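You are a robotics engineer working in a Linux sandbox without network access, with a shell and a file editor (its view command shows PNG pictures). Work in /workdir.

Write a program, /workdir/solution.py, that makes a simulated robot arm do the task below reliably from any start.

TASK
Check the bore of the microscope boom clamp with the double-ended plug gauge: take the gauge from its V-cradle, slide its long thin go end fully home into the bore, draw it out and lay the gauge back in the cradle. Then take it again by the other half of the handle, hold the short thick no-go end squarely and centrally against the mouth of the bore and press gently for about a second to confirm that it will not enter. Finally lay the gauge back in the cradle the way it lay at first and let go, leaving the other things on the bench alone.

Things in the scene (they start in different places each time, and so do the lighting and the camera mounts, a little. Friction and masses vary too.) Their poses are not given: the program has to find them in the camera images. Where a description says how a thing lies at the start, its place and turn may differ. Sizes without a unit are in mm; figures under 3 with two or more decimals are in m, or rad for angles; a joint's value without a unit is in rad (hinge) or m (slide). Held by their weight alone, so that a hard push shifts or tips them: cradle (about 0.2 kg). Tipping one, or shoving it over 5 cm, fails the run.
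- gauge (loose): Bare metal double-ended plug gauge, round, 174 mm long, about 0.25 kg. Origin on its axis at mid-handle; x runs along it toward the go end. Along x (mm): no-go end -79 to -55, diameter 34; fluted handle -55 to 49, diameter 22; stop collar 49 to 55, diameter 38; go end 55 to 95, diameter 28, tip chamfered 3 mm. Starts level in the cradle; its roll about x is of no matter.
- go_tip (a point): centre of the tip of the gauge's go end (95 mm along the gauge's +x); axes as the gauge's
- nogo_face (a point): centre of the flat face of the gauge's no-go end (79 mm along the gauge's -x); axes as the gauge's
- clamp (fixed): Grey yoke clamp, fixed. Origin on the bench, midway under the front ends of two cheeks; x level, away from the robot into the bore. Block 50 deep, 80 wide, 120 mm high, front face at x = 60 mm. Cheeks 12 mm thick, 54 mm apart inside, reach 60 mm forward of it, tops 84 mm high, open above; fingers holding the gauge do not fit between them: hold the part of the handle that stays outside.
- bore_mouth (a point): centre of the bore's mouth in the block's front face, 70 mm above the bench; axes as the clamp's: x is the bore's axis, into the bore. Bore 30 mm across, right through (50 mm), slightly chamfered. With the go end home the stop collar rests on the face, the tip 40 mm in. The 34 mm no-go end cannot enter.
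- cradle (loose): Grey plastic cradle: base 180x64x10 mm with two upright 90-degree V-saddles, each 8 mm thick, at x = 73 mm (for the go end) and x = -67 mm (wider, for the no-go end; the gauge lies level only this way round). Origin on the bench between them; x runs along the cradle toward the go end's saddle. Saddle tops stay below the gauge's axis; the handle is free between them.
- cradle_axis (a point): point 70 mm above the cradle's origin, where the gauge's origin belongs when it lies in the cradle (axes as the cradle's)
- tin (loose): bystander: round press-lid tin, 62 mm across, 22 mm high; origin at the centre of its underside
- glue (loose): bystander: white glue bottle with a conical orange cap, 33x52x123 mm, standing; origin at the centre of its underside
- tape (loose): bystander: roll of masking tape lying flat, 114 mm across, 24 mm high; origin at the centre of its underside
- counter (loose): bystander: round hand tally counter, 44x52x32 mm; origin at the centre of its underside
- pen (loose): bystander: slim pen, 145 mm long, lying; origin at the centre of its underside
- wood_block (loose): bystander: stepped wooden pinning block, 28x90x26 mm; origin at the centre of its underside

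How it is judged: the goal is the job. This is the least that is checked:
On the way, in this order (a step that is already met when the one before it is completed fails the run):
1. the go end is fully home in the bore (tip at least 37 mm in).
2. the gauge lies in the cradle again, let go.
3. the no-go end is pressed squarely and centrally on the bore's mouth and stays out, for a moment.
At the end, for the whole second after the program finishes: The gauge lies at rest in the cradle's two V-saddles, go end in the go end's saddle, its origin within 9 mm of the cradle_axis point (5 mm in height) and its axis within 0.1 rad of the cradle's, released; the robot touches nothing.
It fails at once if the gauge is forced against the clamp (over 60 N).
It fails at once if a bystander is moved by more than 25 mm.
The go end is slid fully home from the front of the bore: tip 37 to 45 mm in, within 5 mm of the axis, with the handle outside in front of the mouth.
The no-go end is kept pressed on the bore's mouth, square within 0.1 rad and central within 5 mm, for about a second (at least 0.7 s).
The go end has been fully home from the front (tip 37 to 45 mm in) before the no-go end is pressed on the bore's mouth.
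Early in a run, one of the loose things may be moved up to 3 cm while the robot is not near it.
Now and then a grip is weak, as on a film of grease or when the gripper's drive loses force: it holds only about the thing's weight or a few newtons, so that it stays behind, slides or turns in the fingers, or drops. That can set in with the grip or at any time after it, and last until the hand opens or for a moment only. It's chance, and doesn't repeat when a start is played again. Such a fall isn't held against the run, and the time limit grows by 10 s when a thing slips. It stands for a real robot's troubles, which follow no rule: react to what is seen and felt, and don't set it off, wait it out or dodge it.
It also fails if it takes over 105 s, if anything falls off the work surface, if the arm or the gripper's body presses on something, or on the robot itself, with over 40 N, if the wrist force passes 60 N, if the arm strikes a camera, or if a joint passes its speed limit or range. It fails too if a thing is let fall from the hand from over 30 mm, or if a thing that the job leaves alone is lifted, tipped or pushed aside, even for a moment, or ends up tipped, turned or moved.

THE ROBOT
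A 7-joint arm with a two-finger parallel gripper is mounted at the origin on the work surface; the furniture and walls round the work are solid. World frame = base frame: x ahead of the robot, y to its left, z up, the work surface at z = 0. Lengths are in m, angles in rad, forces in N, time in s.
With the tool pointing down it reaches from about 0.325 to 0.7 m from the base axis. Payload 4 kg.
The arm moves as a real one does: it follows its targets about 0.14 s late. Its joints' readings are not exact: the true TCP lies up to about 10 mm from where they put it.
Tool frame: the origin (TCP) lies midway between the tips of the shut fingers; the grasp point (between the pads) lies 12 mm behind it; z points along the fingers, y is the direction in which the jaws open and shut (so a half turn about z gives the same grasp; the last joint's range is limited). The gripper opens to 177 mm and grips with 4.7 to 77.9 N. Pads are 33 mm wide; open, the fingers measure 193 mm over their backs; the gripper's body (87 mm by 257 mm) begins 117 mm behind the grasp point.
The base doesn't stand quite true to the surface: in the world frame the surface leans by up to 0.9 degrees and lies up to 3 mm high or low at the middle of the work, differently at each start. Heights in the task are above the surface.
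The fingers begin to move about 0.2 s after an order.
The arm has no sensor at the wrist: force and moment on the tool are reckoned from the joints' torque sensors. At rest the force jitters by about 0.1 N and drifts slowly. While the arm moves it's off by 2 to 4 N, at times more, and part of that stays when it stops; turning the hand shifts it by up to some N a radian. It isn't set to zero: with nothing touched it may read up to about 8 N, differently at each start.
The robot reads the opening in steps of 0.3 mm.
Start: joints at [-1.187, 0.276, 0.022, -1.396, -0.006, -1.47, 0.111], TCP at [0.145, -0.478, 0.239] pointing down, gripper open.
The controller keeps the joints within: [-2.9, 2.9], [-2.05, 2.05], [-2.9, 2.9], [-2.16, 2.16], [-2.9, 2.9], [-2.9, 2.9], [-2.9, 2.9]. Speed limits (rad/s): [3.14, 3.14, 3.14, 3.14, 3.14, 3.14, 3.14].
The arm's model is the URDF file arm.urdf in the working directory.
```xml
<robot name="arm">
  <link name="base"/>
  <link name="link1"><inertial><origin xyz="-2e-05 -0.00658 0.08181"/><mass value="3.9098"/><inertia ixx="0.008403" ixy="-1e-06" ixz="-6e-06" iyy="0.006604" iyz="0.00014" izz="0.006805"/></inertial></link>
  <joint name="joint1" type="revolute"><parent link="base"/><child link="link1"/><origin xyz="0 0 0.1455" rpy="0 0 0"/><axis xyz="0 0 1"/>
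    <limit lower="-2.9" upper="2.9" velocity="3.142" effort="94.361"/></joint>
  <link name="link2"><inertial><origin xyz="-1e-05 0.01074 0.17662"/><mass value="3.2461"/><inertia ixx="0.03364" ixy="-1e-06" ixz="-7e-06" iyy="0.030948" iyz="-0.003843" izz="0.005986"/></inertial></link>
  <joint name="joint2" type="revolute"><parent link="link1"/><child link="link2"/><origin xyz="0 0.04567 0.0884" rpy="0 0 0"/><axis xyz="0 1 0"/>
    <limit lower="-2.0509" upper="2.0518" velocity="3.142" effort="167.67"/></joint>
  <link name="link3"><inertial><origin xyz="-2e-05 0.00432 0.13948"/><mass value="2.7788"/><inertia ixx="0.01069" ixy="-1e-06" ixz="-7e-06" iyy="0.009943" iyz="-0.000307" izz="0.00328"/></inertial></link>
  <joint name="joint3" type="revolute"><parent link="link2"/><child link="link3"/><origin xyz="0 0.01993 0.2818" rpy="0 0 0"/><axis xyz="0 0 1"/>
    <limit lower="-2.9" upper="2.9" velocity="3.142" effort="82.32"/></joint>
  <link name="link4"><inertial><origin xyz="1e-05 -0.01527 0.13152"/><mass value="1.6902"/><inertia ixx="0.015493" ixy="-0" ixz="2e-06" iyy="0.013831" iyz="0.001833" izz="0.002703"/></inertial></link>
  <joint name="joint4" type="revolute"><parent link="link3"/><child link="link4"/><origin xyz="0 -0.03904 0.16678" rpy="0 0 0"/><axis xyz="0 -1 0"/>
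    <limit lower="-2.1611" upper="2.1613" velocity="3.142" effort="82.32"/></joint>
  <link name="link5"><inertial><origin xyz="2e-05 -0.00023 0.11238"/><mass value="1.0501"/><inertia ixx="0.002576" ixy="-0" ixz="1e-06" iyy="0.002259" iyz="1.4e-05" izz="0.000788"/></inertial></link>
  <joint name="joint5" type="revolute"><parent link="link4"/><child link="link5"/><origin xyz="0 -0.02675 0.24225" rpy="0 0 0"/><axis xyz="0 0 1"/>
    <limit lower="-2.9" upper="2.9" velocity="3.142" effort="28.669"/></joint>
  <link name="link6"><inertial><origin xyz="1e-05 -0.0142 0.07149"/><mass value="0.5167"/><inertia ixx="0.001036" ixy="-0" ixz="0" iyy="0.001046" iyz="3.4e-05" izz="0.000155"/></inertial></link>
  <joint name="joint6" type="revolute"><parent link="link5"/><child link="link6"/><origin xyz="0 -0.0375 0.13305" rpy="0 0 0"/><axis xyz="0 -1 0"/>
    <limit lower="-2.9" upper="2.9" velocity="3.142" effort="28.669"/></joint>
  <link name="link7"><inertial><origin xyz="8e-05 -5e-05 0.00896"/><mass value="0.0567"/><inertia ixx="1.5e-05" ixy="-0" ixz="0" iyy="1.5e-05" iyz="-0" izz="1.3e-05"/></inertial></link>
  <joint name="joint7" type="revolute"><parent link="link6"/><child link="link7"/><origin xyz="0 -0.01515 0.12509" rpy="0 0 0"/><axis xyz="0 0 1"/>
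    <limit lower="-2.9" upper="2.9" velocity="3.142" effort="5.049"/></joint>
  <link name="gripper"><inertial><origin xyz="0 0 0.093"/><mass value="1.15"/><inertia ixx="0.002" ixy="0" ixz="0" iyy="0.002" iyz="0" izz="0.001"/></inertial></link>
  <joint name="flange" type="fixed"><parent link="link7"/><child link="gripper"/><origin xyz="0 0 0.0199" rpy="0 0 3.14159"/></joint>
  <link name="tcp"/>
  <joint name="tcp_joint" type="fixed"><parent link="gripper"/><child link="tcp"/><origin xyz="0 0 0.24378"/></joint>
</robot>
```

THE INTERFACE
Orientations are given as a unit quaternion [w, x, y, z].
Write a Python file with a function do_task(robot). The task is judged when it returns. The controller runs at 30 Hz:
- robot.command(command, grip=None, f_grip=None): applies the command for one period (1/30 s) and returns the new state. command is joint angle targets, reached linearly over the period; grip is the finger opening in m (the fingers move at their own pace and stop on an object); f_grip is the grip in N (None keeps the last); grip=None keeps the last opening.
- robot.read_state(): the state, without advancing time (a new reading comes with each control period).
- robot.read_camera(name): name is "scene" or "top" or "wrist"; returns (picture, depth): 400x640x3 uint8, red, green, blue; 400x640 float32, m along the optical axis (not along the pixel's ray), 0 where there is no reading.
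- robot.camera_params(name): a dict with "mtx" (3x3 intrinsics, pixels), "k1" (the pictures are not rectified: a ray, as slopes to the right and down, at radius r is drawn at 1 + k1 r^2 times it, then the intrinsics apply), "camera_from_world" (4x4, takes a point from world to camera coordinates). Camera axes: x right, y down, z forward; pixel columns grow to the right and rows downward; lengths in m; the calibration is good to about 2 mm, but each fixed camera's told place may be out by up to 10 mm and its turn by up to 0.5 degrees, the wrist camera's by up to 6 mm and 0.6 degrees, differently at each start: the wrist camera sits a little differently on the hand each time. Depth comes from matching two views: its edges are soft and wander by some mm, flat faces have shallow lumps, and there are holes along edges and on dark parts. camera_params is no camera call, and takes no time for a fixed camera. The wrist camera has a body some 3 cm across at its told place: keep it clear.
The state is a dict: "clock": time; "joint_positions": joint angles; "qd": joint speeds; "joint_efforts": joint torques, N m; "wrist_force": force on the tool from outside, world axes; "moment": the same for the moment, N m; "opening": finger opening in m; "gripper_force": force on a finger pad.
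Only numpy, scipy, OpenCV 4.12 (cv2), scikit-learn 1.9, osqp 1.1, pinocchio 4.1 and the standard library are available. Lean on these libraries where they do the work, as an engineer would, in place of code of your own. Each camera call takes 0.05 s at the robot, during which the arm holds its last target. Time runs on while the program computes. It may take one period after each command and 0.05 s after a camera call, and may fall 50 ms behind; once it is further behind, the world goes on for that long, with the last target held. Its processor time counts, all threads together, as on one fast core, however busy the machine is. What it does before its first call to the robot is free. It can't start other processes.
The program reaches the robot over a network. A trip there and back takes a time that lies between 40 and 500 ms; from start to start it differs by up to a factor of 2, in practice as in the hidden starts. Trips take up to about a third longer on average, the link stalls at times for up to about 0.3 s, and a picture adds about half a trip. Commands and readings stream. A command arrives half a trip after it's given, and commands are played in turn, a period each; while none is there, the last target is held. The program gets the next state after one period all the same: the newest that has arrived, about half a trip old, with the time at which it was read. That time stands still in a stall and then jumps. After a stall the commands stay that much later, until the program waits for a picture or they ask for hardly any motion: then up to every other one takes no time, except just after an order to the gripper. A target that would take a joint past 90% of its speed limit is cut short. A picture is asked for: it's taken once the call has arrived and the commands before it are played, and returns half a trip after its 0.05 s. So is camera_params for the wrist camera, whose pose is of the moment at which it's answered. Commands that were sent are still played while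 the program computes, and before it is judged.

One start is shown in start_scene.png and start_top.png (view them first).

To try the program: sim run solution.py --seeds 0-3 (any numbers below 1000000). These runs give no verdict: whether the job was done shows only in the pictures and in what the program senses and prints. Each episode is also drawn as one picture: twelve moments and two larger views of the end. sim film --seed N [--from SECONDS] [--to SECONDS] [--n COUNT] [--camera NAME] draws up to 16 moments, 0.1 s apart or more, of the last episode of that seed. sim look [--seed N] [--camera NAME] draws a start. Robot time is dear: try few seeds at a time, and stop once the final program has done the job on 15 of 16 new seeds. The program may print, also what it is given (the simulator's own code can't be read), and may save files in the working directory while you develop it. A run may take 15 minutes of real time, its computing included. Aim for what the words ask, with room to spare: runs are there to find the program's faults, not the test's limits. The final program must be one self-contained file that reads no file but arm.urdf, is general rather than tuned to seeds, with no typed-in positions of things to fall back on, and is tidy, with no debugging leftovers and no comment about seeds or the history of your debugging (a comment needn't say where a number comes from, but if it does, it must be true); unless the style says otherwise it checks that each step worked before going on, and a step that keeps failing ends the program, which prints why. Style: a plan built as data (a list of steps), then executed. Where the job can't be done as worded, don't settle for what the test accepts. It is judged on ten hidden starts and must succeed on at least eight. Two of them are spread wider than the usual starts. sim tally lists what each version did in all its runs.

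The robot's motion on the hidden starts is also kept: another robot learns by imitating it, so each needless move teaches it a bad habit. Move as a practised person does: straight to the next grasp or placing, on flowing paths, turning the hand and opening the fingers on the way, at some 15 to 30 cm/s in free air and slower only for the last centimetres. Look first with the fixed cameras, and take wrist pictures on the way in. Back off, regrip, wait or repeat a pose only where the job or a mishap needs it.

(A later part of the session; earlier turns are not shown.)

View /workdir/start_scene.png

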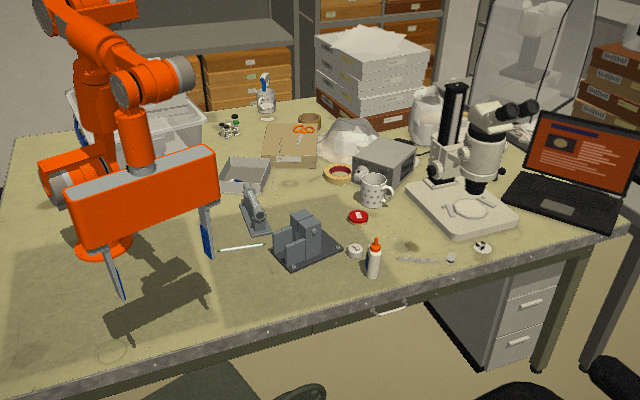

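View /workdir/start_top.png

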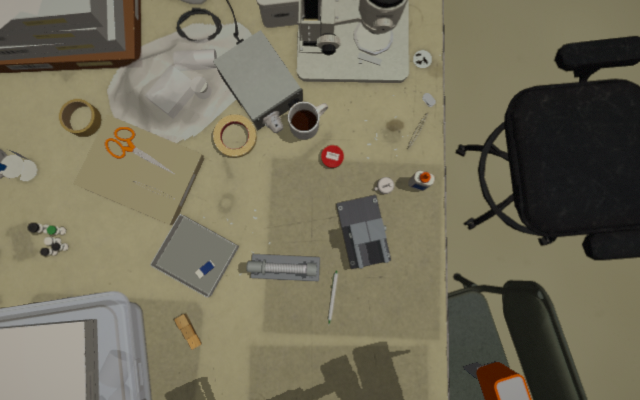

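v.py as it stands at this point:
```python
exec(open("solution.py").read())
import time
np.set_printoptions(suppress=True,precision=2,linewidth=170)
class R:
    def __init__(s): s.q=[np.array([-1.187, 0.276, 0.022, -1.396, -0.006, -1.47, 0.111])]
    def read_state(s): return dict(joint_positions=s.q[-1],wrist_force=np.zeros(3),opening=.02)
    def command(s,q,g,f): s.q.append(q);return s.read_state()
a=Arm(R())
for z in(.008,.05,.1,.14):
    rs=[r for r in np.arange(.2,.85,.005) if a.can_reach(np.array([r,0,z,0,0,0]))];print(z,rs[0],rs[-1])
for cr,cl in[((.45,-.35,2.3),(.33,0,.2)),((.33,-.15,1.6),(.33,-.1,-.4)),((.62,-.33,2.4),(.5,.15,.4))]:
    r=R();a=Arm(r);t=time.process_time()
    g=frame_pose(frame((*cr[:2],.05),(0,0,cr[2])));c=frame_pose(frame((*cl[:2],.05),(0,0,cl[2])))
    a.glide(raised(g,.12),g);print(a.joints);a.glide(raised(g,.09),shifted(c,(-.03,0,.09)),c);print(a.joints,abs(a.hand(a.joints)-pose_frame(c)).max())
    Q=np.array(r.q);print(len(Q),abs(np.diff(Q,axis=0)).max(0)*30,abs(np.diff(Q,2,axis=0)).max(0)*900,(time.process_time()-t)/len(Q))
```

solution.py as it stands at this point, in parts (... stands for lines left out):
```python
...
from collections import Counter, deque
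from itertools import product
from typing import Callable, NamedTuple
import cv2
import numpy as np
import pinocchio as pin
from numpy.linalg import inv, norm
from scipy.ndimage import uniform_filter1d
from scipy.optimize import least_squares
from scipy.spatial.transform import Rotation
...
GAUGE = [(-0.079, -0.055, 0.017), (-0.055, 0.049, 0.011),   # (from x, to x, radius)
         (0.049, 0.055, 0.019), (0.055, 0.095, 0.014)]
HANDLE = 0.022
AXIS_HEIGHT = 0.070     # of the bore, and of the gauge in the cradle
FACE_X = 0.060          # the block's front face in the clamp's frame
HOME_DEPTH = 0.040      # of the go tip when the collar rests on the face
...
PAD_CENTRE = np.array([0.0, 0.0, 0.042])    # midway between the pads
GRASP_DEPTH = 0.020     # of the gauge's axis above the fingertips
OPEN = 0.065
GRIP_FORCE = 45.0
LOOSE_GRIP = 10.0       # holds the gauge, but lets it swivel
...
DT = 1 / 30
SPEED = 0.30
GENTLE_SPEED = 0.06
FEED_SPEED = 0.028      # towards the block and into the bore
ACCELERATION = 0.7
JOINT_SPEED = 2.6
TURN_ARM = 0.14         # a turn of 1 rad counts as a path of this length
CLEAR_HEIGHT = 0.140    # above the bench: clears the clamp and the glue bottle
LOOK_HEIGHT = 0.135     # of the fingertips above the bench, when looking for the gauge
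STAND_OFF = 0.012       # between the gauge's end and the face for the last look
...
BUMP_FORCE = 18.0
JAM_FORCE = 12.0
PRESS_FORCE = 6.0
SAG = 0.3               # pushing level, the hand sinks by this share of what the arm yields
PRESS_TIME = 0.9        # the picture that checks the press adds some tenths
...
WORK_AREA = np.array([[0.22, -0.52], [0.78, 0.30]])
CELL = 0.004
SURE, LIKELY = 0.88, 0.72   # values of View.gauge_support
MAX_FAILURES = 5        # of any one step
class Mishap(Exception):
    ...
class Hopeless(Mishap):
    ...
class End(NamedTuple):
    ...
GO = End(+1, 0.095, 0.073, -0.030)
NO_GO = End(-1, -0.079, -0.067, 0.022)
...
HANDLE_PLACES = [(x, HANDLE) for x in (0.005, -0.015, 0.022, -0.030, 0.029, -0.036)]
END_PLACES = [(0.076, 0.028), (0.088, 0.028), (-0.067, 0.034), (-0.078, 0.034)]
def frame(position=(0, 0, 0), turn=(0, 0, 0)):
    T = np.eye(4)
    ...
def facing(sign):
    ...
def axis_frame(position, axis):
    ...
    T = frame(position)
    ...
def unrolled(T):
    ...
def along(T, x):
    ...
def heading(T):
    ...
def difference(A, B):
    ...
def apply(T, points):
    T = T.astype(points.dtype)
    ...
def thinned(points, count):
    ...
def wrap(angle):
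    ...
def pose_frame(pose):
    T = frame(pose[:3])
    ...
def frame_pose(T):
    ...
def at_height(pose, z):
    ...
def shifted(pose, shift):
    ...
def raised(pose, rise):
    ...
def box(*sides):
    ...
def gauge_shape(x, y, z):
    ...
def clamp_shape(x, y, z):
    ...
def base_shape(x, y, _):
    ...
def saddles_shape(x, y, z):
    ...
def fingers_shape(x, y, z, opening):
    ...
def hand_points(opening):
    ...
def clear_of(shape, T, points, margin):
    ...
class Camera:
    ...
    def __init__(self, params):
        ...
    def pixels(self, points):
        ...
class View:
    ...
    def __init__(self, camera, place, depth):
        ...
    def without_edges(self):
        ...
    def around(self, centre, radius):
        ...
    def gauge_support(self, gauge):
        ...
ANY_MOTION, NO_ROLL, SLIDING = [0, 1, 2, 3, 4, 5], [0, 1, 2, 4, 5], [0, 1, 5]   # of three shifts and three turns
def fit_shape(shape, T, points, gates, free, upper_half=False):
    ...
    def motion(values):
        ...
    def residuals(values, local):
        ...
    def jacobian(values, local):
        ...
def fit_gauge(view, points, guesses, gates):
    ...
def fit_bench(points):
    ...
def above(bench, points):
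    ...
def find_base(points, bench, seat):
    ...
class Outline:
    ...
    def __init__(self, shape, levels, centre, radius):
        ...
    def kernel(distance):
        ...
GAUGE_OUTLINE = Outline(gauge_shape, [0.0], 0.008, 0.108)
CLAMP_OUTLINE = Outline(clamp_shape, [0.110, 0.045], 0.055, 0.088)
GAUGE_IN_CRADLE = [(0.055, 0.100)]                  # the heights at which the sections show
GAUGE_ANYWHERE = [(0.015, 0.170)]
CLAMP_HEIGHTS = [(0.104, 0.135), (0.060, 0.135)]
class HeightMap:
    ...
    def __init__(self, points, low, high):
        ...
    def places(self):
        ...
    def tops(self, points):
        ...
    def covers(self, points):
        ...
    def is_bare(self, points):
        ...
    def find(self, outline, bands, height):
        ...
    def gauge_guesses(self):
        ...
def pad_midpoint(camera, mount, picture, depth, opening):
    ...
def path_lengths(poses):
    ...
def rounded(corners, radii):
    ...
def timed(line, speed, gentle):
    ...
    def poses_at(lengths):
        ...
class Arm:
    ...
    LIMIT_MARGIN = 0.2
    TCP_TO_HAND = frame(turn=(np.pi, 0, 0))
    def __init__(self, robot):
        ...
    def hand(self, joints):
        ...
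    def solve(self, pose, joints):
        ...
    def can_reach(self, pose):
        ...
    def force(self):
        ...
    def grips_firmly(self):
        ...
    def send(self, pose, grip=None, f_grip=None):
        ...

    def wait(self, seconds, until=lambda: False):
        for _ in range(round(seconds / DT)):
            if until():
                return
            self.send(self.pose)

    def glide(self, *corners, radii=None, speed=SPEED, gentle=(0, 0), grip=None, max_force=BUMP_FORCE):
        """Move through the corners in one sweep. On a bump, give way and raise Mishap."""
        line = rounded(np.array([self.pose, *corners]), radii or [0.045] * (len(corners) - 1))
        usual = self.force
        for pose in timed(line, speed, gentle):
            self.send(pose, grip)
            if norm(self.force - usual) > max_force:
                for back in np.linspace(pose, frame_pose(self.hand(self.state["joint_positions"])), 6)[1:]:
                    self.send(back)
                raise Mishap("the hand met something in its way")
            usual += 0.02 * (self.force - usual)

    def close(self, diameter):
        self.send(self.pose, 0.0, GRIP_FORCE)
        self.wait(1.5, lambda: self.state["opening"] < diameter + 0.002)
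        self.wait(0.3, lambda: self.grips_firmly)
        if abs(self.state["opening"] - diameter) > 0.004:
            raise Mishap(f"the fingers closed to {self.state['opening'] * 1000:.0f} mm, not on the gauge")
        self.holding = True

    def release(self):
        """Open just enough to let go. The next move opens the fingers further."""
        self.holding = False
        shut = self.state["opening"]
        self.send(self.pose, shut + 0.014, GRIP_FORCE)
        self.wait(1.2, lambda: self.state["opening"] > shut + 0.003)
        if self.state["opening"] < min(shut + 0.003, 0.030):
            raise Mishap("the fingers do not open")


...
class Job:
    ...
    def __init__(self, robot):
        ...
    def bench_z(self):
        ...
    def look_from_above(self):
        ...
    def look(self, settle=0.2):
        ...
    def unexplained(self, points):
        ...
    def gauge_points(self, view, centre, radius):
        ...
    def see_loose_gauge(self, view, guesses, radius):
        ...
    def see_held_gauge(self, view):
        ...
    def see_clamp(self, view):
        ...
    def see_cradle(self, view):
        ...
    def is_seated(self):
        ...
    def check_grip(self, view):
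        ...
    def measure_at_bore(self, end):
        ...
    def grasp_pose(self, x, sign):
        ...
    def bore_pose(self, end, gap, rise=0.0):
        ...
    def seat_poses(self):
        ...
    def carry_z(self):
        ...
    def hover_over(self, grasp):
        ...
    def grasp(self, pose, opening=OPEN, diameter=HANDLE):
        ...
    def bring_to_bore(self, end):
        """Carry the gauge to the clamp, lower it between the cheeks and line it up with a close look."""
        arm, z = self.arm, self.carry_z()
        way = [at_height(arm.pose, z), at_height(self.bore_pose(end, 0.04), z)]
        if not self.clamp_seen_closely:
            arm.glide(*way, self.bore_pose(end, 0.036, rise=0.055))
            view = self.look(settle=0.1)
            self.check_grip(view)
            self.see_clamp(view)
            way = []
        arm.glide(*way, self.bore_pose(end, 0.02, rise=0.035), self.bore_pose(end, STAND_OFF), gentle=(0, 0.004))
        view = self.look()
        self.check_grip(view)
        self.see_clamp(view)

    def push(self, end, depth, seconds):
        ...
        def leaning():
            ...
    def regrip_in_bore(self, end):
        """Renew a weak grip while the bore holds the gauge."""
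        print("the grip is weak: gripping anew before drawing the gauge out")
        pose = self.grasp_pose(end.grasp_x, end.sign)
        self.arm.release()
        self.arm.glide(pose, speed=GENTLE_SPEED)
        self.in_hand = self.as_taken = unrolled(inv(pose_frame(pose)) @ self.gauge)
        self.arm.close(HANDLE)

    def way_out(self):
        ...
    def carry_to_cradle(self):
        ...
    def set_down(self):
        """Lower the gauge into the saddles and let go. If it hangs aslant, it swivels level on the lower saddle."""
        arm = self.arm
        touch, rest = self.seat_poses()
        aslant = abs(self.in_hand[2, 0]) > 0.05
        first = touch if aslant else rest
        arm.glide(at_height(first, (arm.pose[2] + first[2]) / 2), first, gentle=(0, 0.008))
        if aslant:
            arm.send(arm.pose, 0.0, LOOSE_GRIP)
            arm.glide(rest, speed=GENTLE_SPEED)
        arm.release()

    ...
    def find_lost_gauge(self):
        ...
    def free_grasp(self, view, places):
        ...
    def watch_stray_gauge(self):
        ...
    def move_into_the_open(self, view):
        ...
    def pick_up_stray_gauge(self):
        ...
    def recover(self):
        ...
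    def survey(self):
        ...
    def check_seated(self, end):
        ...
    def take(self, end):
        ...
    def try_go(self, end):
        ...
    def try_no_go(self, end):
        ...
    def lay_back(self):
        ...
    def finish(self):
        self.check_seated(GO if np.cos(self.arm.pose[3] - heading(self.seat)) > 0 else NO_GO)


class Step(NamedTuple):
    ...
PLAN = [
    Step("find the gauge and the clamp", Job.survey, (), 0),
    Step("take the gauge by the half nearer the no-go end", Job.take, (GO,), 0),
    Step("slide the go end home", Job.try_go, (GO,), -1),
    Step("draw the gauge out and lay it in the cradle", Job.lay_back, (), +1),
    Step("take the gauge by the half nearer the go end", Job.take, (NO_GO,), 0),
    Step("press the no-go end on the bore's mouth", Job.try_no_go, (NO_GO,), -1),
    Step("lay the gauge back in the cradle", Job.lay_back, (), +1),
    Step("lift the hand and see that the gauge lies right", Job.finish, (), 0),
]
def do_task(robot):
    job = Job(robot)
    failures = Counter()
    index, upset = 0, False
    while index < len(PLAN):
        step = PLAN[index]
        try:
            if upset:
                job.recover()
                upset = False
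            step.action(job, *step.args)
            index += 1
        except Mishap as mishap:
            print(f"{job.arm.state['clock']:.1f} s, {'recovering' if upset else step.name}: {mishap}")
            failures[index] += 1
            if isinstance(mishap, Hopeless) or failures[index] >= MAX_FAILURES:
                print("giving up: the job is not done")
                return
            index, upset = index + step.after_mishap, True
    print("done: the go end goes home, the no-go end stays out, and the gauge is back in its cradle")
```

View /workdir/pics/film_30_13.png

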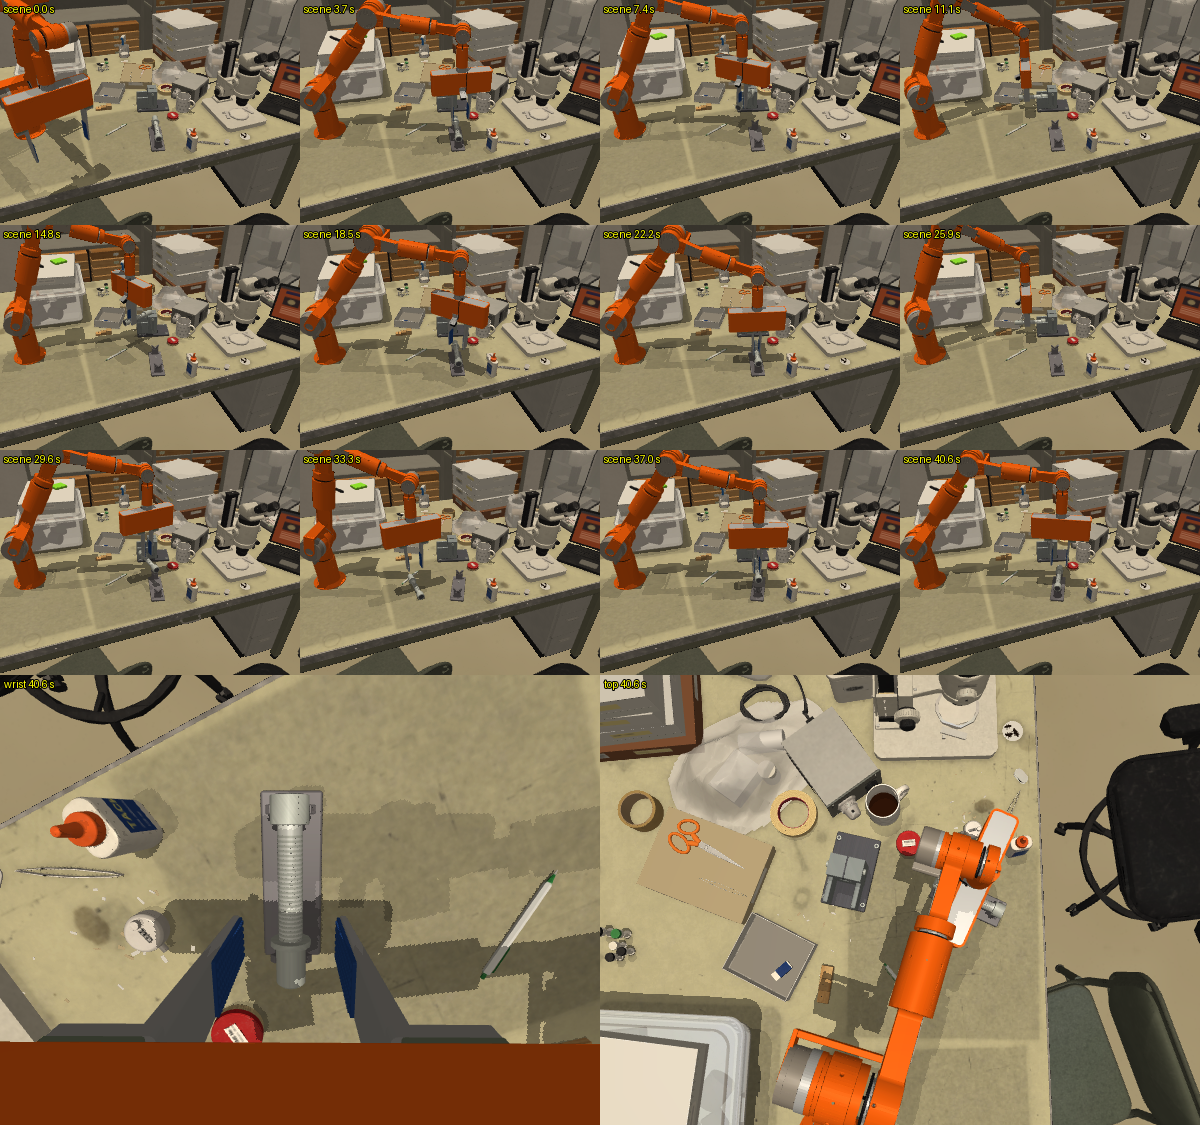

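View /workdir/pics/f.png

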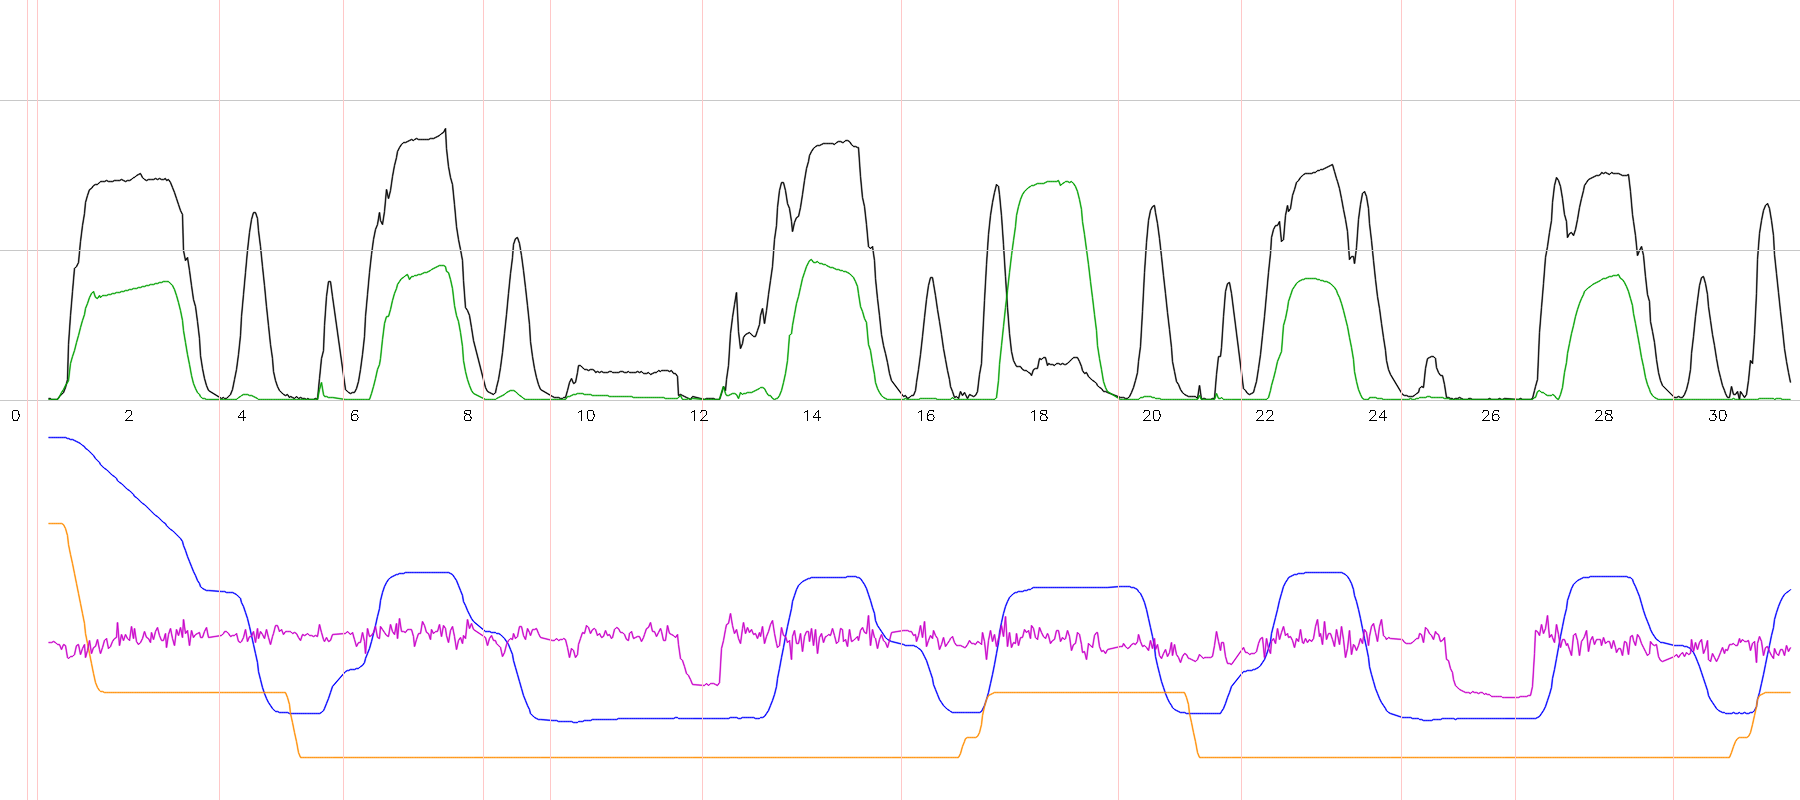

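```bash
cd /workdir; python - <<'E'
s=open("solution.py").read()
def rep(a,b):
    global s
    assert s.count(a)==1,a
    s=s.replace(a,b)
rep('''    def release(self):
        """Open just enough to let go. The next move opens the fingers further."""''','''    def release(self, width=None):
        """Let go: open to the width, or where room may be short, just enough."""''')
rep("self.send(self.pose, shut + 0.014,","self.send(self.pose, width or shut + 0.014,")
rep('''speed=GENTLE_SPEED)
        arm.release()

    # Getting''','''speed=GENTLE_SPEED)
        arm.release(OPEN)

    # Getting''')
rep('''grip=None, max_force=BUMP_FORCE):
        """Move through the corners in one sweep. On a bump, give way and raise Mishap."""''','''grip=None, max_force=BUMP_FORCE, firm=False):
        """Move through the corners in one sweep. Stop on a bump, or if a grip that must be firm fades."""''')
rep('''            usual += 0.02''','''            if firm and not self.grips_firmly:
                raise Mishap("the grip has lost its force")
            usual += 0.02''')
rep("rise=0.055))","rise=0.055), firm=True)")
rep('''        arm.glide(*way, self.bore_pose(end, 0.02, rise=0.035), self.bore_pose(end, STAND_OFF), gentle=(0, 0.004))''',
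'''        arm.glide(*way, self.bore_pose(end, 0.02, rise=0.035), self.bore_pose(end, STAND_OFF),
                  gentle=(0, 0.004), firm=True)''')
rep('''heading(self.seat)) > 0 else NO_GO)
''','''heading(self.seat)) > 0 else NO_GO)
        offset, angle = difference(self.seat, self.gauge)
        print(f"gauge in the cradle: {offset * 1000:.1f} mm and {angle:.3f} rad from its seat")
''')
rep('''print("done: the go end goes home, the no-go end stays out, and the gauge is back in its cradle")''','''print("done: the bore passes both checks")''')
open("solution.py","w").write(s)
E
awk 'length>120{print FILENAME": "FNR": "length}' solution.py; wc -l solution.py; sed -n '/^# -* the job/,$p' solution.py
cat > v.py <<'E'
exec(open("solution.py").read())
import pickle
for i in range(12):
    g=pickle.load(open(f"data/g{i}.pkl","rb"));c=Camera(g["top"][2]);hm=HeightMap(View(c,c.told,g["top"][1]).points,*WORK_AREA);o=[]
    H=hm.heights.copy()
    for O,B,m in((GAUGE_OUTLINE,GAUGE_IN_CRADLE,0),(CLAMP_OUTLINE,CLAMP_HEIGHTS,.055)):
        hm.heights=H.copy();T,s=hm.find(O,B,0);hm.heights[norm(hm.places()-along(T,m)[:2,None,None],axis=0)<.1]=0;o+=[s,hm.find(O,B,0)[1]]
    print(np.round(o,2),np.isnan(H).mean().round(2))
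E
python v.py
```

```text
solution.py: 740: 121
solution.py: 885: 125
1081 solution.py
# ----------------------------------------------------------------- the job

class Job:
    """What is known about the scene, and the steps that the plan is made of."""

    def __init__(self, robot):
        self.robot, self.arm = robot, Arm(robot)
        self.parked = self.arm.pose
        self.top = Camera(robot.camera_params("top"))
        self.wrist = Camera(robot.camera_params("wrist"))
        self.mount = inv(self.arm.hand(robot.read_state()["joint_positions"])) @ self.wrist.told
        self.hand = None            # the hand's frame at the last wrist picture
        self.gauge = self.seat = self.clamp = None
        self.in_hand = None         # the gauge in the hand's frame, as last seen
        self.as_taken = None        # and as it was grasped
        self.scenery = None         # heights seen from above at the start, less the gauge
        self.clamp_seen_closely = False

    @property
    def bench_z(self):
        return self.seat[2, 3] - AXIS_HEIGHT

    # Seeing.

    def look_from_above(self):
        return HeightMap(View(self.top, self.top.told, self.robot.read_camera("top")[1]).points, *WORK_AREA)

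    def look(self, settle=0.2):
        """Take a wrist picture. It shows a moment slightly before the state that comes with it."""
        self.arm.wait(settle)
        depth = self.robot.read_camera("wrist")[1]
        state = self.robot.read_state()
        self.hand = self.arm.hand(state["joint_positions"] - 0.09 * state["qd"])
        return View(self.wrist, self.hand @ self.mount, depth)

    def unexplained(self, points):
        """The points that belong neither to the hand, nor the clamp, nor the saddles."""
        x, y, z = apply(inv(self.hand), points)
        fingers = fingers_shape(x, y, z, self.arm.state["opening"]) < 0.004
        points = points.compress(~fingers & (z < 0.085), axis=1)
        return clear_of(saddles_shape, self.seat, clear_of(clamp_shape, self.clamp, points, 0.004), 0.002)

    def gauge_points(self, view, centre, radius):
        points = view.around(centre, radius)
        return self.unexplained(points.compress(above(fit_bench(points), points) > 0.014, axis=1))

    def see_loose_gauge(self, view, guesses, radius):
        """Look for the gauge at the guesses, and failing that anywhere within the radius of the first."""
        centre = guesses[0][:3, 3]
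        points = self.gauge_points(view, centre, radius)
        best = fit_gauge(view, points, guesses, (0.025, 0.010, 0.003))
        if best[1] <= SURE:
            heights = HeightMap(self.unexplained(view.without_edges().around(centre, radius)),
                                centre[:2] - radius, centre[:2] + radius)
            other = fit_gauge(view, points, heights.gauge_guesses(), (0.025, 0.010, 0.003))
            best = max(best, other, key=lambda fit: fit[1])
        if best[1] > LIKELY:
            self.gauge = best[0]
        return best[1] > LIKELY

    def see_held_gauge(self, view):
        points = self.gauge_points(view, self.hand[:3, 3], 0.15)
        gauge, support = fit_gauge(view, points, [self.hand @ self.in_hand], (0.010, 0.003))
        if support <= SURE:
            pivot = frame((0, 0, GRASP_DEPTH / 2))
            slipped = [self.hand @ pivot @ frame(turn=(0, angle, 0)) @ frame((slide, 0, -GRASP_DEPTH)) @ self.as_taken
                       for slide, angle in product((0, -0.035), (0, 0.3, -0.3, 0.6, -0.6, 0.9, -0.9))]
            gauge, support = max((gauge, support), fit_gauge(view, points, slipped, (0.025, 0.010, 0.003)),
                                 key=lambda fit: fit[1])
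        if support <= LIKELY:
            raise Mishap("the gauge is not seen in the fingers")
        self.gauge, self.in_hand = gauge, unrolled(inv(self.hand) @ gauge)

    def see_clamp(self, view):
        points = view.around(along(self.clamp, 0.055), 0.11)
        points = clear_of(gauge_shape, self.gauge, points.compress(points[2] > self.bench_z + 0.03, axis=1), 0.005)
        gates = (0.008, 0.003) if self.clamp_seen_closely else (0.03, 0.012, 0.006, 0.003)
        clamp, quality = fit_shape(clamp_shape, self.clamp, points, gates, ANY_MOTION)
        if quality < 0.8:
            raise Mishap("the clamp is not where it was expected")
        self.clamp, self.clamp_seen_closely = clamp, True

    def see_cradle(self, view):
        """Find the cradle's base near its last place, then fit its rim half way up the step."""
        points = view.around(self.seat[:3, 3], 0.15)
        rough = find_base(points, fit_bench(points), self.seat)
        outside = base_shape(*apply(inv(rough), points))
        bench = fit_bench(points.compress((outside > 0.010) & (outside < 0.045), axis=1))
        foot = frame((*rough[:2, 3], bench @ (*rough[:2, 3], 1)), (bench[1], -bench[0], 0))
        rough = foot @ frame((0, 0, AXIS_HEIGHT), (0, 0, heading(rough)))
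        rim = points.compress(abs(above(bench, points) - 0.0055) < 0.002, axis=1)
        seat, quality = fit_shape(base_shape, rough, rim, (0.008, 0.004), SLIDING)
        if quality < 0.6:
            raise Mishap("the cradle is not seen")
        self.seat = seat

    # Checks.

    def is_seated(self):
        x, y, z = (inv(self.seat) @ self.gauge)[:3, 3]
        return abs(x) < 0.007 and np.hypot(y, z) < 0.004 and difference(self.seat, self.gauge)[1] < 0.06

    def check_grip(self, view):
        self.see_held_gauge(view)
        shift, turn = difference(self.in_hand, self.as_taken)
        if shift > 0.004 or turn > 0.05:
            raise Mishap(f"the gauge has slipped in the fingers ({shift * 1000:.0f} mm, {turn:.2f} rad)")
        if not self.arm.grips_firmly:
            raise Mishap("the grip has lost its force")

    def measure_at_bore(self, end):
        """How far the end is in the bore, how far off its axis and how far out of square."""
        view = self.look(settle=0)
        self.see_held_gauge(view)
        self.see_clamp(view)
        gauge = inv(self.clamp @ frame((FACE_X, 0, AXIS_HEIGHT))) @ self.gauge
        face = along(gauge, end.face_x)
        return face[0], norm(face[1:]), difference(gauge, facing(end.sign))[1]

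    # Poses.

    def grasp_pose(self, x, sign):
        """The fingers round the handle at x, clear of the bench, with the camera towards the end of that sign."""
        depth = np.clip(along(self.gauge, x)[2] - self.bench_z - 0.006, 0.010, GRASP_DEPTH)
        pose = frame_pose(self.gauge @ frame((x, 0, 0)) @ facing(sign))
        pose[4] = np.clip(pose[4], -0.5, 0.5)
        return shifted(pose, -depth * pose_frame(pose)[:3, 2])

    def bore_pose(self, end, gap, rise=0.0):
        """The held gauge's end on the bore's axis (or above it), a gap in front of the face."""
        gauge = self.clamp @ frame((FACE_X - gap, 0, AXIS_HEIGHT + rise)) @ facing(end.sign) @ frame((-end.face_x, 0, 0))
        return frame_pose(gauge @ inv(self.in_hand))

    def seat_poses(self):
        """Where the hand is when the gauge's lower end meets its saddle, and when both ends rest."""
        axis = self.in_hand[:3, 0]
        held_x = -self.in_hand[0, 3] / axis[0]
        level = axis_frame(along(self.in_hand, held_x), axis * (1, 1, 0)) @ frame((-held_x, 0, 0))
        hand = self.seat @ inv(level)
        saddle_x = (GO if axis[2] < 0 else NO_GO).saddle_x
        rest = frame_pose(hand)
        return shifted(rest, along(self.seat, saddle_x) - along(hand @ self.in_hand, saddle_x)), rest

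    def carry_z(self):
        """The height of the TCP at which the fingers and the held gauge clear everything."""
        lowest = min(along(self.in_hand, end.face_x)[2] for end in (GO, NO_GO)) - 0.019
        return self.bench_z + CLEAR_HEIGHT - min(lowest, 0)

    # Moves.

    def hover_over(self, grasp):
        """Bring the open hand above a grasp, turning it on the way, and look."""
        arm = self.arm
        hover = at_height(grasp, max(grasp[2] + 0.07, self.bench_z + LOOK_HEIGHT))
        if norm(hover[:2] - arm.pose[:2]) > 0.08:
            travel_z = max(hover[2], self.bench_z + CLEAR_HEIGHT + 0.03)
            corners = [at_height(hover, travel_z), hover]
        else:
            travel_z, corners = hover[2], [hover]
        if arm.pose[2] < travel_z - 0.01 and path_lengths([arm.pose, at_height(hover, arm.pose[2])])[-1] > 0.005:
            corners.insert(0, at_height(arm.pose, travel_z))
        arm.glide(*corners, radii=[0.03, 0.045][:len(corners) - 1], grip=OPEN)
        return self.look()

    def grasp(self, pose, opening=OPEN, diameter=HANDLE):
        arm = self.arm
        turn_first = [at_height(pose, arm.pose[2])] if abs(pose[3] - arm.pose[3]) > 0.5 else []
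        arm.glide(*turn_first, shifted(pose, 0.05 * pose_frame(pose)[:3, 2]), pose,
                  radii=[0.025] * (1 + len(turn_first)), gentle=(0, 0.004), grip=opening)
        self.in_hand = self.as_taken = unrolled(inv(pose_frame(pose)) @ self.gauge)
        arm.close(diameter)

    def bring_to_bore(self, end):
        """Carry the gauge to the clamp, lower it between the cheeks and line it up with a close look."""
        arm, z = self.arm, self.carry_z()
        way = [at_height(arm.pose, z), at_height(self.bore_pose(end, 0.04), z)]
        if not self.clamp_seen_closely:
            arm.glide(*way, self.bore_pose(end, 0.036, rise=0.055), firm=True)
            view = self.look(settle=0.1)
            self.check_grip(view)
            self.see_clamp(view)
            way = []
        arm.glide(*way, self.bore_pose(end, 0.02, rise=0.035), self.bore_pose(end, STAND_OFF),
                  gentle=(0, 0.004), firm=True)
        view = self.look()
        self.check_grip(view)
        self.see_clamp(view)

    def push(self, end, depth, seconds):
        """Feed the gauge along the bore's axis to its stop and lean on it. True if the stop was felt that long."""
        arm, free = self.arm, self.arm.force
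        lean = 0.0025       # the target's lead over the stop: the arm is the spring

        def leaning():
            return self.bore_pose(end, -depth - lean, rise=SAG * lean)

        arm.glide(self.bore_pose(end, 0.005), leaning(), radii=[0.003], speed=FEED_SPEED, max_force=JAM_FORCE)
        felt_since = None
        for tick in range(round((seconds + 1.5) / DT)):
            force = (free - arm.force) @ self.clamp[:3, 0]
            if force < PRESS_FORCE / 2:
                felt_since = None
            elif felt_since is None:
                felt_since = arm.state["clock"]
            elif arm.state["clock"] - felt_since >= seconds:
                return True
            if tick * DT > 0.25:
                lean = np.clip(lean + 0.0006 * (PRESS_FORCE - force) * DT, 0.002, 0.006)
            arm.send(leaning())
        return False

    def regrip_in_bore(self, end):
        """Renew a weak grip while the bore holds the gauge."""
        print("the grip is weak: gripping anew before drawing the gauge out")
        pose = self.grasp_pose(end.grasp_x, end.sign)
        self.arm.release()
        self.arm.glide(pose, speed=GENTLE_SPEED)
        self.in_hand = self.as_taken = unrolled(inv(pose_frame(pose)) @ self.gauge)
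        self.arm.close(HANDLE)

    def way_out(self):
        """The corners that lead the gauge out of the bore and away from the block, if it is there."""
        gauge = inv(self.clamp) @ pose_frame(self.arm.pose) @ self.in_hand
        x, y, z = max((along(gauge, end.face_x) for end in (GO, NO_GO)), key=lambda face: face[0])
        if not (FACE_X - 0.03 < x < FACE_X + 0.05 and abs(y) < 0.03 and z < 0.13):
            return []
        back = -self.clamp[:3, 0]
        out = shifted(self.arm.pose, max(x - FACE_X + 0.014, 0.002) * back)
        return [out, at_height(shifted(out, 0.02 * back), self.carry_z())]

    def carry_to_cradle(self):
        arm, z = self.arm, self.carry_z()
        touch, _ = self.seat_poses()
        out = self.way_out()
        drawn = max(norm(out[0][:3] - arm.pose[:3]) - 0.014, 0) if out else 0
        arm.glide(*(out or [at_height(arm.pose, z)]), at_height(touch, z), raised(touch, 0.045),
                  radii=[0.010, 0.045, 0.045] if out else None, gentle=(drawn, 0))
        view = self.look()
        self.see_held_gauge(view)
        self.see_cradle(view)

    def set_down(self):
        """Lower the gauge into the saddles and let go. If it hangs aslant, it swivels level on the lower saddle."""
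        arm = self.arm
        touch, rest = self.seat_poses()
        aslant = abs(self.in_hand[2, 0]) > 0.05
        first = touch if aslant else rest
        arm.glide(at_height(first, (arm.pose[2] + first[2]) / 2), first, gentle=(0, 0.008))
        if aslant:
            arm.send(arm.pose, 0.0, LOOSE_GRIP)
            arm.glide(rest, speed=GENTLE_SPEED)
        arm.release(OPEN)

    # Getting the gauge back after a mishap.

    def find_lost_gauge(self):
        """Look for the gauge below the hand, and failing that from above with the arm out of the way."""
        arm = self.arm
        last_seen = self.gauge if self.in_hand is None else pose_frame(arm.pose) @ self.in_hand
        empty = arm.state["opening"] < 0.015
        if not empty:
            arm.release()
        arm.glide(at_height(arm.pose, max(arm.pose[2], self.bench_z + LOOK_HEIGHT)), grip=OPEN if empty else None)
        if self.see_loose_gauge(self.look(settle=0.4), [last_seen, self.gauge, self.seat], 0.3):
            return
        arm.glide(at_height(arm.pose, self.parked[2]), self.parked)
        arm.wait(0.2)
        heights = self.look_from_above()
        heights.heights[heights.heights < self.scenery + 0.010] = 0
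        guesses = heights.gauge_guesses()
        if not guesses:
            raise Mishap("the gauge is nowhere to be seen in the work area")
        self.gauge = guesses[0]

    def free_grasp(self, view, places):
        """The first reachable grasp at one of the (x, diameter) places with room for the hand: (pose, opening, diameter)."""
        centre = self.gauge[:2, 3]
        points = clear_of(gauge_shape, self.gauge, self.unexplained(view.without_edges().around(centre, 0.22)), 0.004)
        things = HeightMap(points, centre - 0.22, centre + 0.22)
        for rise, play, (x, diameter) in product((0.0, 0.005), (0.028, 0.012), places):
            poses = [raised(self.grasp_pose(x, sign), rise) for sign in (1, -1)]
            for pose in sorted(poses, key=lambda p: abs(p[3] - self.arm.pose[3])):
                hand = apply(pose_frame(pose), hand_points(diameter + play))
                gaps = [shape(*apply(inv(T), hand)).min()
                        for shape, T in ((clamp_shape, self.clamp), (saddles_shape, self.seat))]
                if min(gaps) > 0.003 and not things.covers(hand).any() and self.arm.can_reach(pose):
                    return pose, diameter + play, diameter
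        return None

    def watch_stray_gauge(self):
        """Look at the gauge from straight above until it lies still."""
        for _ in range(6):
            before = self.gauge
            over = [frame_pose(frame(before[:3, 3], (0, 0, heading(before))) @ facing(sign)) for sign in (1, -1)]
            over = [pose for pose in over if self.arm.can_reach(raised(pose, 0.1))]
            if not over:
                raise Hopeless("the gauge lies out of reach")
            view = self.hover_over(min(over, key=lambda pose: abs(pose[3] - self.arm.pose[3])))
            if not self.see_loose_gauge(view, [before], 0.18):
                raise Mishap("the gauge is not where it was seen")
            if difference(before, self.gauge)[0] < 0.006:
                return view
        raise Mishap("the gauge keeps moving")

    def move_into_the_open(self, view):
        """Take a gauge that is hemmed in by one of its ends, and lay it on the nearest bare piece of bench."""
        arm, lying = self.arm, self.gauge
        grasp = self.free_grasp(view, END_PLACES)
        if grasp is None:
            raise Hopeless("the gauge lies where the fingers cannot get at it")
        centre = lying[:2, 3]
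        points = view.without_edges().around(centre, 0.3)
        points = clear_of(gauge_shape, lying, points.compress(points[2] < self.hand[2, 3] - 0.01, axis=1), 0.004)
        things = HeightMap(points, centre - 0.3, centre + 0.3)
        room = np.reshape(np.meshgrid(np.arange(-0.10, 0.115, CELL), np.arange(-0.04, 0.041, CELL), [0]), (3, -1))
        shifts = sorted(product(np.arange(-0.16, 0.161, 0.02), repeat=2), key=norm)
        for x, y in centre + np.array(shifts):
            spot = frame((x, y, things.bench @ (x, y, 1) + 0.019), (0, 0, heading(lying)))
            pose = frame_pose(spot @ inv(lying) @ pose_frame(grasp[0]))
            if things.is_bare(apply(spot, room)) and arm.can_reach(pose):
                break
        else:
            raise Hopeless("there is no bare piece of bench to move the gauge to")
        self.grasp(*grasp)
        z = self.bench_z + LOOK_HEIGHT
        arm.glide(*(self.way_out() or [at_height(arm.pose, z)]), at_height(pose, z), pose, gentle=(0, 0.008))
        arm.release()
        self.gauge, self.in_hand = spot, None

    def pick_up_stray_gauge(self):
        """Take the gauge by its handle, unless it turns out to lie in the cradle."""
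        for _ in range(2):
            view = self.watch_stray_gauge()
            if difference(self.seat, self.gauge)[0] < 0.12:
                self.see_cradle(view)
            if self.is_seated():
                return
            grasp = self.free_grasp(view, HANDLE_PLACES)
            if grasp:
                return self.grasp(*grasp)
            self.move_into_the_open(view)
        raise Mishap("the gauge's handle is still hemmed in")

    def recover(self):
        """Get the gauge back into the cradle and the hand free."""
        if self.seat is None:
            return
        if self.arm.holding:
            self.see_held_gauge(self.look())
        else:
            self.find_lost_gauge()
            self.in_hand = None
            if self.is_seated():
                return
            self.pick_up_stray_gauge()
        if self.arm.holding:
            self.lay_back()

    # The steps of the plan.

    def survey(self):
        self.mount[:3, 3] += PAD_CENTRE - pad_midpoint(self.wrist, self.mount, *self.robot.read_camera("wrist"),
                                                       self.arm.state["opening"])
        heights = self.look_from_above()
        gauge, gauge_score = heights.find(GAUGE_OUTLINE, GAUGE_IN_CRADLE, AXIS_HEIGHT)
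        clamp, clamp_score = heights.find(CLAMP_OUTLINE, CLAMP_HEIGHTS, 0.0)
        if min(gauge_score, clamp_score) < 0.5:
            raise Mishap("the top camera does not see both the gauge and the clamp")
        self.gauge, self.seat, self.clamp = gauge, gauge, clamp
        x, y = heights.places().reshape(2, -1)
        on_gauge = gauge_shape(*apply(inv(gauge), np.array([x, y, np.full_like(x, gauge[2, 3])]))) < 0.012
        scenery = np.where(on_gauge.reshape(heights.heights.shape), 0, np.nan_to_num(heights.heights))
        self.scenery = cv2.dilate(scenery, np.ones((3, 3)))

    def check_seated(self, end):
        """Look at the gauge from above the grasp for that end, and check that it lies in the cradle."""
        for _ in range(2):
            before = self.gauge
            view = self.hover_over(self.grasp_pose(end.grasp_x, end.sign))
            if not self.see_loose_gauge(view, [before], 0.16):
                raise Mishap("the gauge is not at the cradle")
            if difference(before, self.gauge)[1] < 0.5:
                break
        if self.as_taken is None:
            # Untouched, the gauge shows better than the top camera did where the seat is and how high the bench.
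            self.clamp[2, 3] += self.gauge[2, 3] - self.seat[2, 3]
            self.seat = self.gauge
        self.see_cradle(view)
        if not self.is_seated():
            raise Mishap("the gauge does not lie properly in the cradle")

    def take(self, end):
        self.check_seated(end)
        self.grasp(self.grasp_pose(end.grasp_x, end.sign))
        if not self.arm.grips_firmly:
            raise Mishap("the grip has no force")
        self.arm.glide(raised(self.arm.pose, 0.03))
        self.check_grip(self.look(settle=0))

    def try_go(self, end):
        self.bring_to_bore(end)
        felt = self.push(end, HOME_DEPTH, 0.1)
        depth, offset, _ = self.measure_at_bore(end)
        if depth < HOME_DEPTH - 0.0015 or offset > 0.004:
            raise Mishap(f"the go end is {depth * 1000:.1f} mm in, not home")
        print(f"go end home: {depth * 1000:.1f} mm in, {offset * 1000:.1f} mm off the axis")
        if not (felt and self.arm.grips_firmly) or difference(self.in_hand, self.as_taken)[0] > 0.004:
            self.regrip_in_bore(end)

    def try_no_go(self, end):
        self.bring_to_bore(end)
        if not self.push(end, 0.0, PRESS_TIME):
            raise Mishap("no steady pressure was felt on the no-go end")
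        depth, offset, tilt = self.measure_at_bore(end)
        report = f"{depth * 1000:.1f} mm in, {offset * 1000:.1f} mm off centre, {tilt:.3f} rad out of square"
        if abs(depth) > 0.003 or offset > 0.0035 or tilt > 0.06:
            raise Mishap(f"the no-go end does not sit on the mouth: {report}")
        print(f"no-go end stays out: {report}")

    def lay_back(self):
        touch, _ = self.seat_poses()
        if norm(touch[:2] - self.arm.pose[:2]) > 0.02 or abs(touch[3] - self.arm.pose[3]) > 0.1 \
                or self.arm.pose[2] < touch[2] - 0.008:
            self.carry_to_cradle()
        self.set_down()
        self.gauge, self.in_hand = self.seat, None

    def finish(self):
        self.check_seated(GO if np.cos(self.arm.pose[3] - heading(self.seat)) > 0 else NO_GO)
        offset, angle = difference(self.seat, self.gauge)
        print(f"gauge in the cradle: {offset * 1000:.1f} mm and {angle:.3f} rad from its seat")


class Step(NamedTuple):
    name: str
    action: Callable
    args: tuple
    after_mishap: int   # where to go on, relative to this step, once the gauge is back in the cradle


PLAN = [
    Step("find the gauge and the clamp", Job.survey, (), 0),
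    Step("take the gauge by the half nearer the no-go end", Job.take, (GO,), 0),
    Step("slide the go end home", Job.try_go, (GO,), -1),
    Step("draw the gauge out and lay it in the cradle", Job.lay_back, (), +1),
    Step("take the gauge by the half nearer the go end", Job.take, (NO_GO,), 0),
    Step("press the no-go end on the bore's mouth", Job.try_no_go, (NO_GO,), -1),
    Step("lay the gauge back in the cradle", Job.lay_back, (), +1),
    Step("lift the hand and see that the gauge lies right", Job.finish, (), 0),
]


def do_task(robot):
    job = Job(robot)
    failures = Counter()
    index, upset = 0, False
    while index < len(PLAN):
        step = PLAN[index]
        try:
            if upset:
                job.recover()
                upset = False
            step.action(job, *step.args)
            index += 1
        except Mishap as mishap:
            print(f"{job.arm.state['clock']:.1f} s, {'recovering' if upset else step.name}: {mishap}")
            failures[index] += 1
            if isinstance(mishap, Hopeless) or failures[index] >= MAX_FAILURES:
                print("giving up: the job is not done")
                return
            index, upset = index + step.after_mishap, True
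    print("done: the bore passes both checks")
[0.86 0.32 0.87 0.21] 0.1
[0.91 0.32 0.79 0.24] 0.12
[0.89 0.3  0.84 0.26] 0.1
[0.79 0.34 0.85 0.23] 0.09
[0.93 0.46 0.85 0.25] 0.11
[0.87 0.45 0.81 0.25] 0.11
[0.86 0.44 0.81 0.22] 0.1
[0.93 0.46 0.78 0.23] 0.1
[0.8  0.35 0.85 0.24] 0.1
[0.8  0.37 0.85 0.2 ] 0.11
[0.81 0.5  0.81 0.21] 0.11
[0.93 0.3  0.9  0.24] 0.1
```

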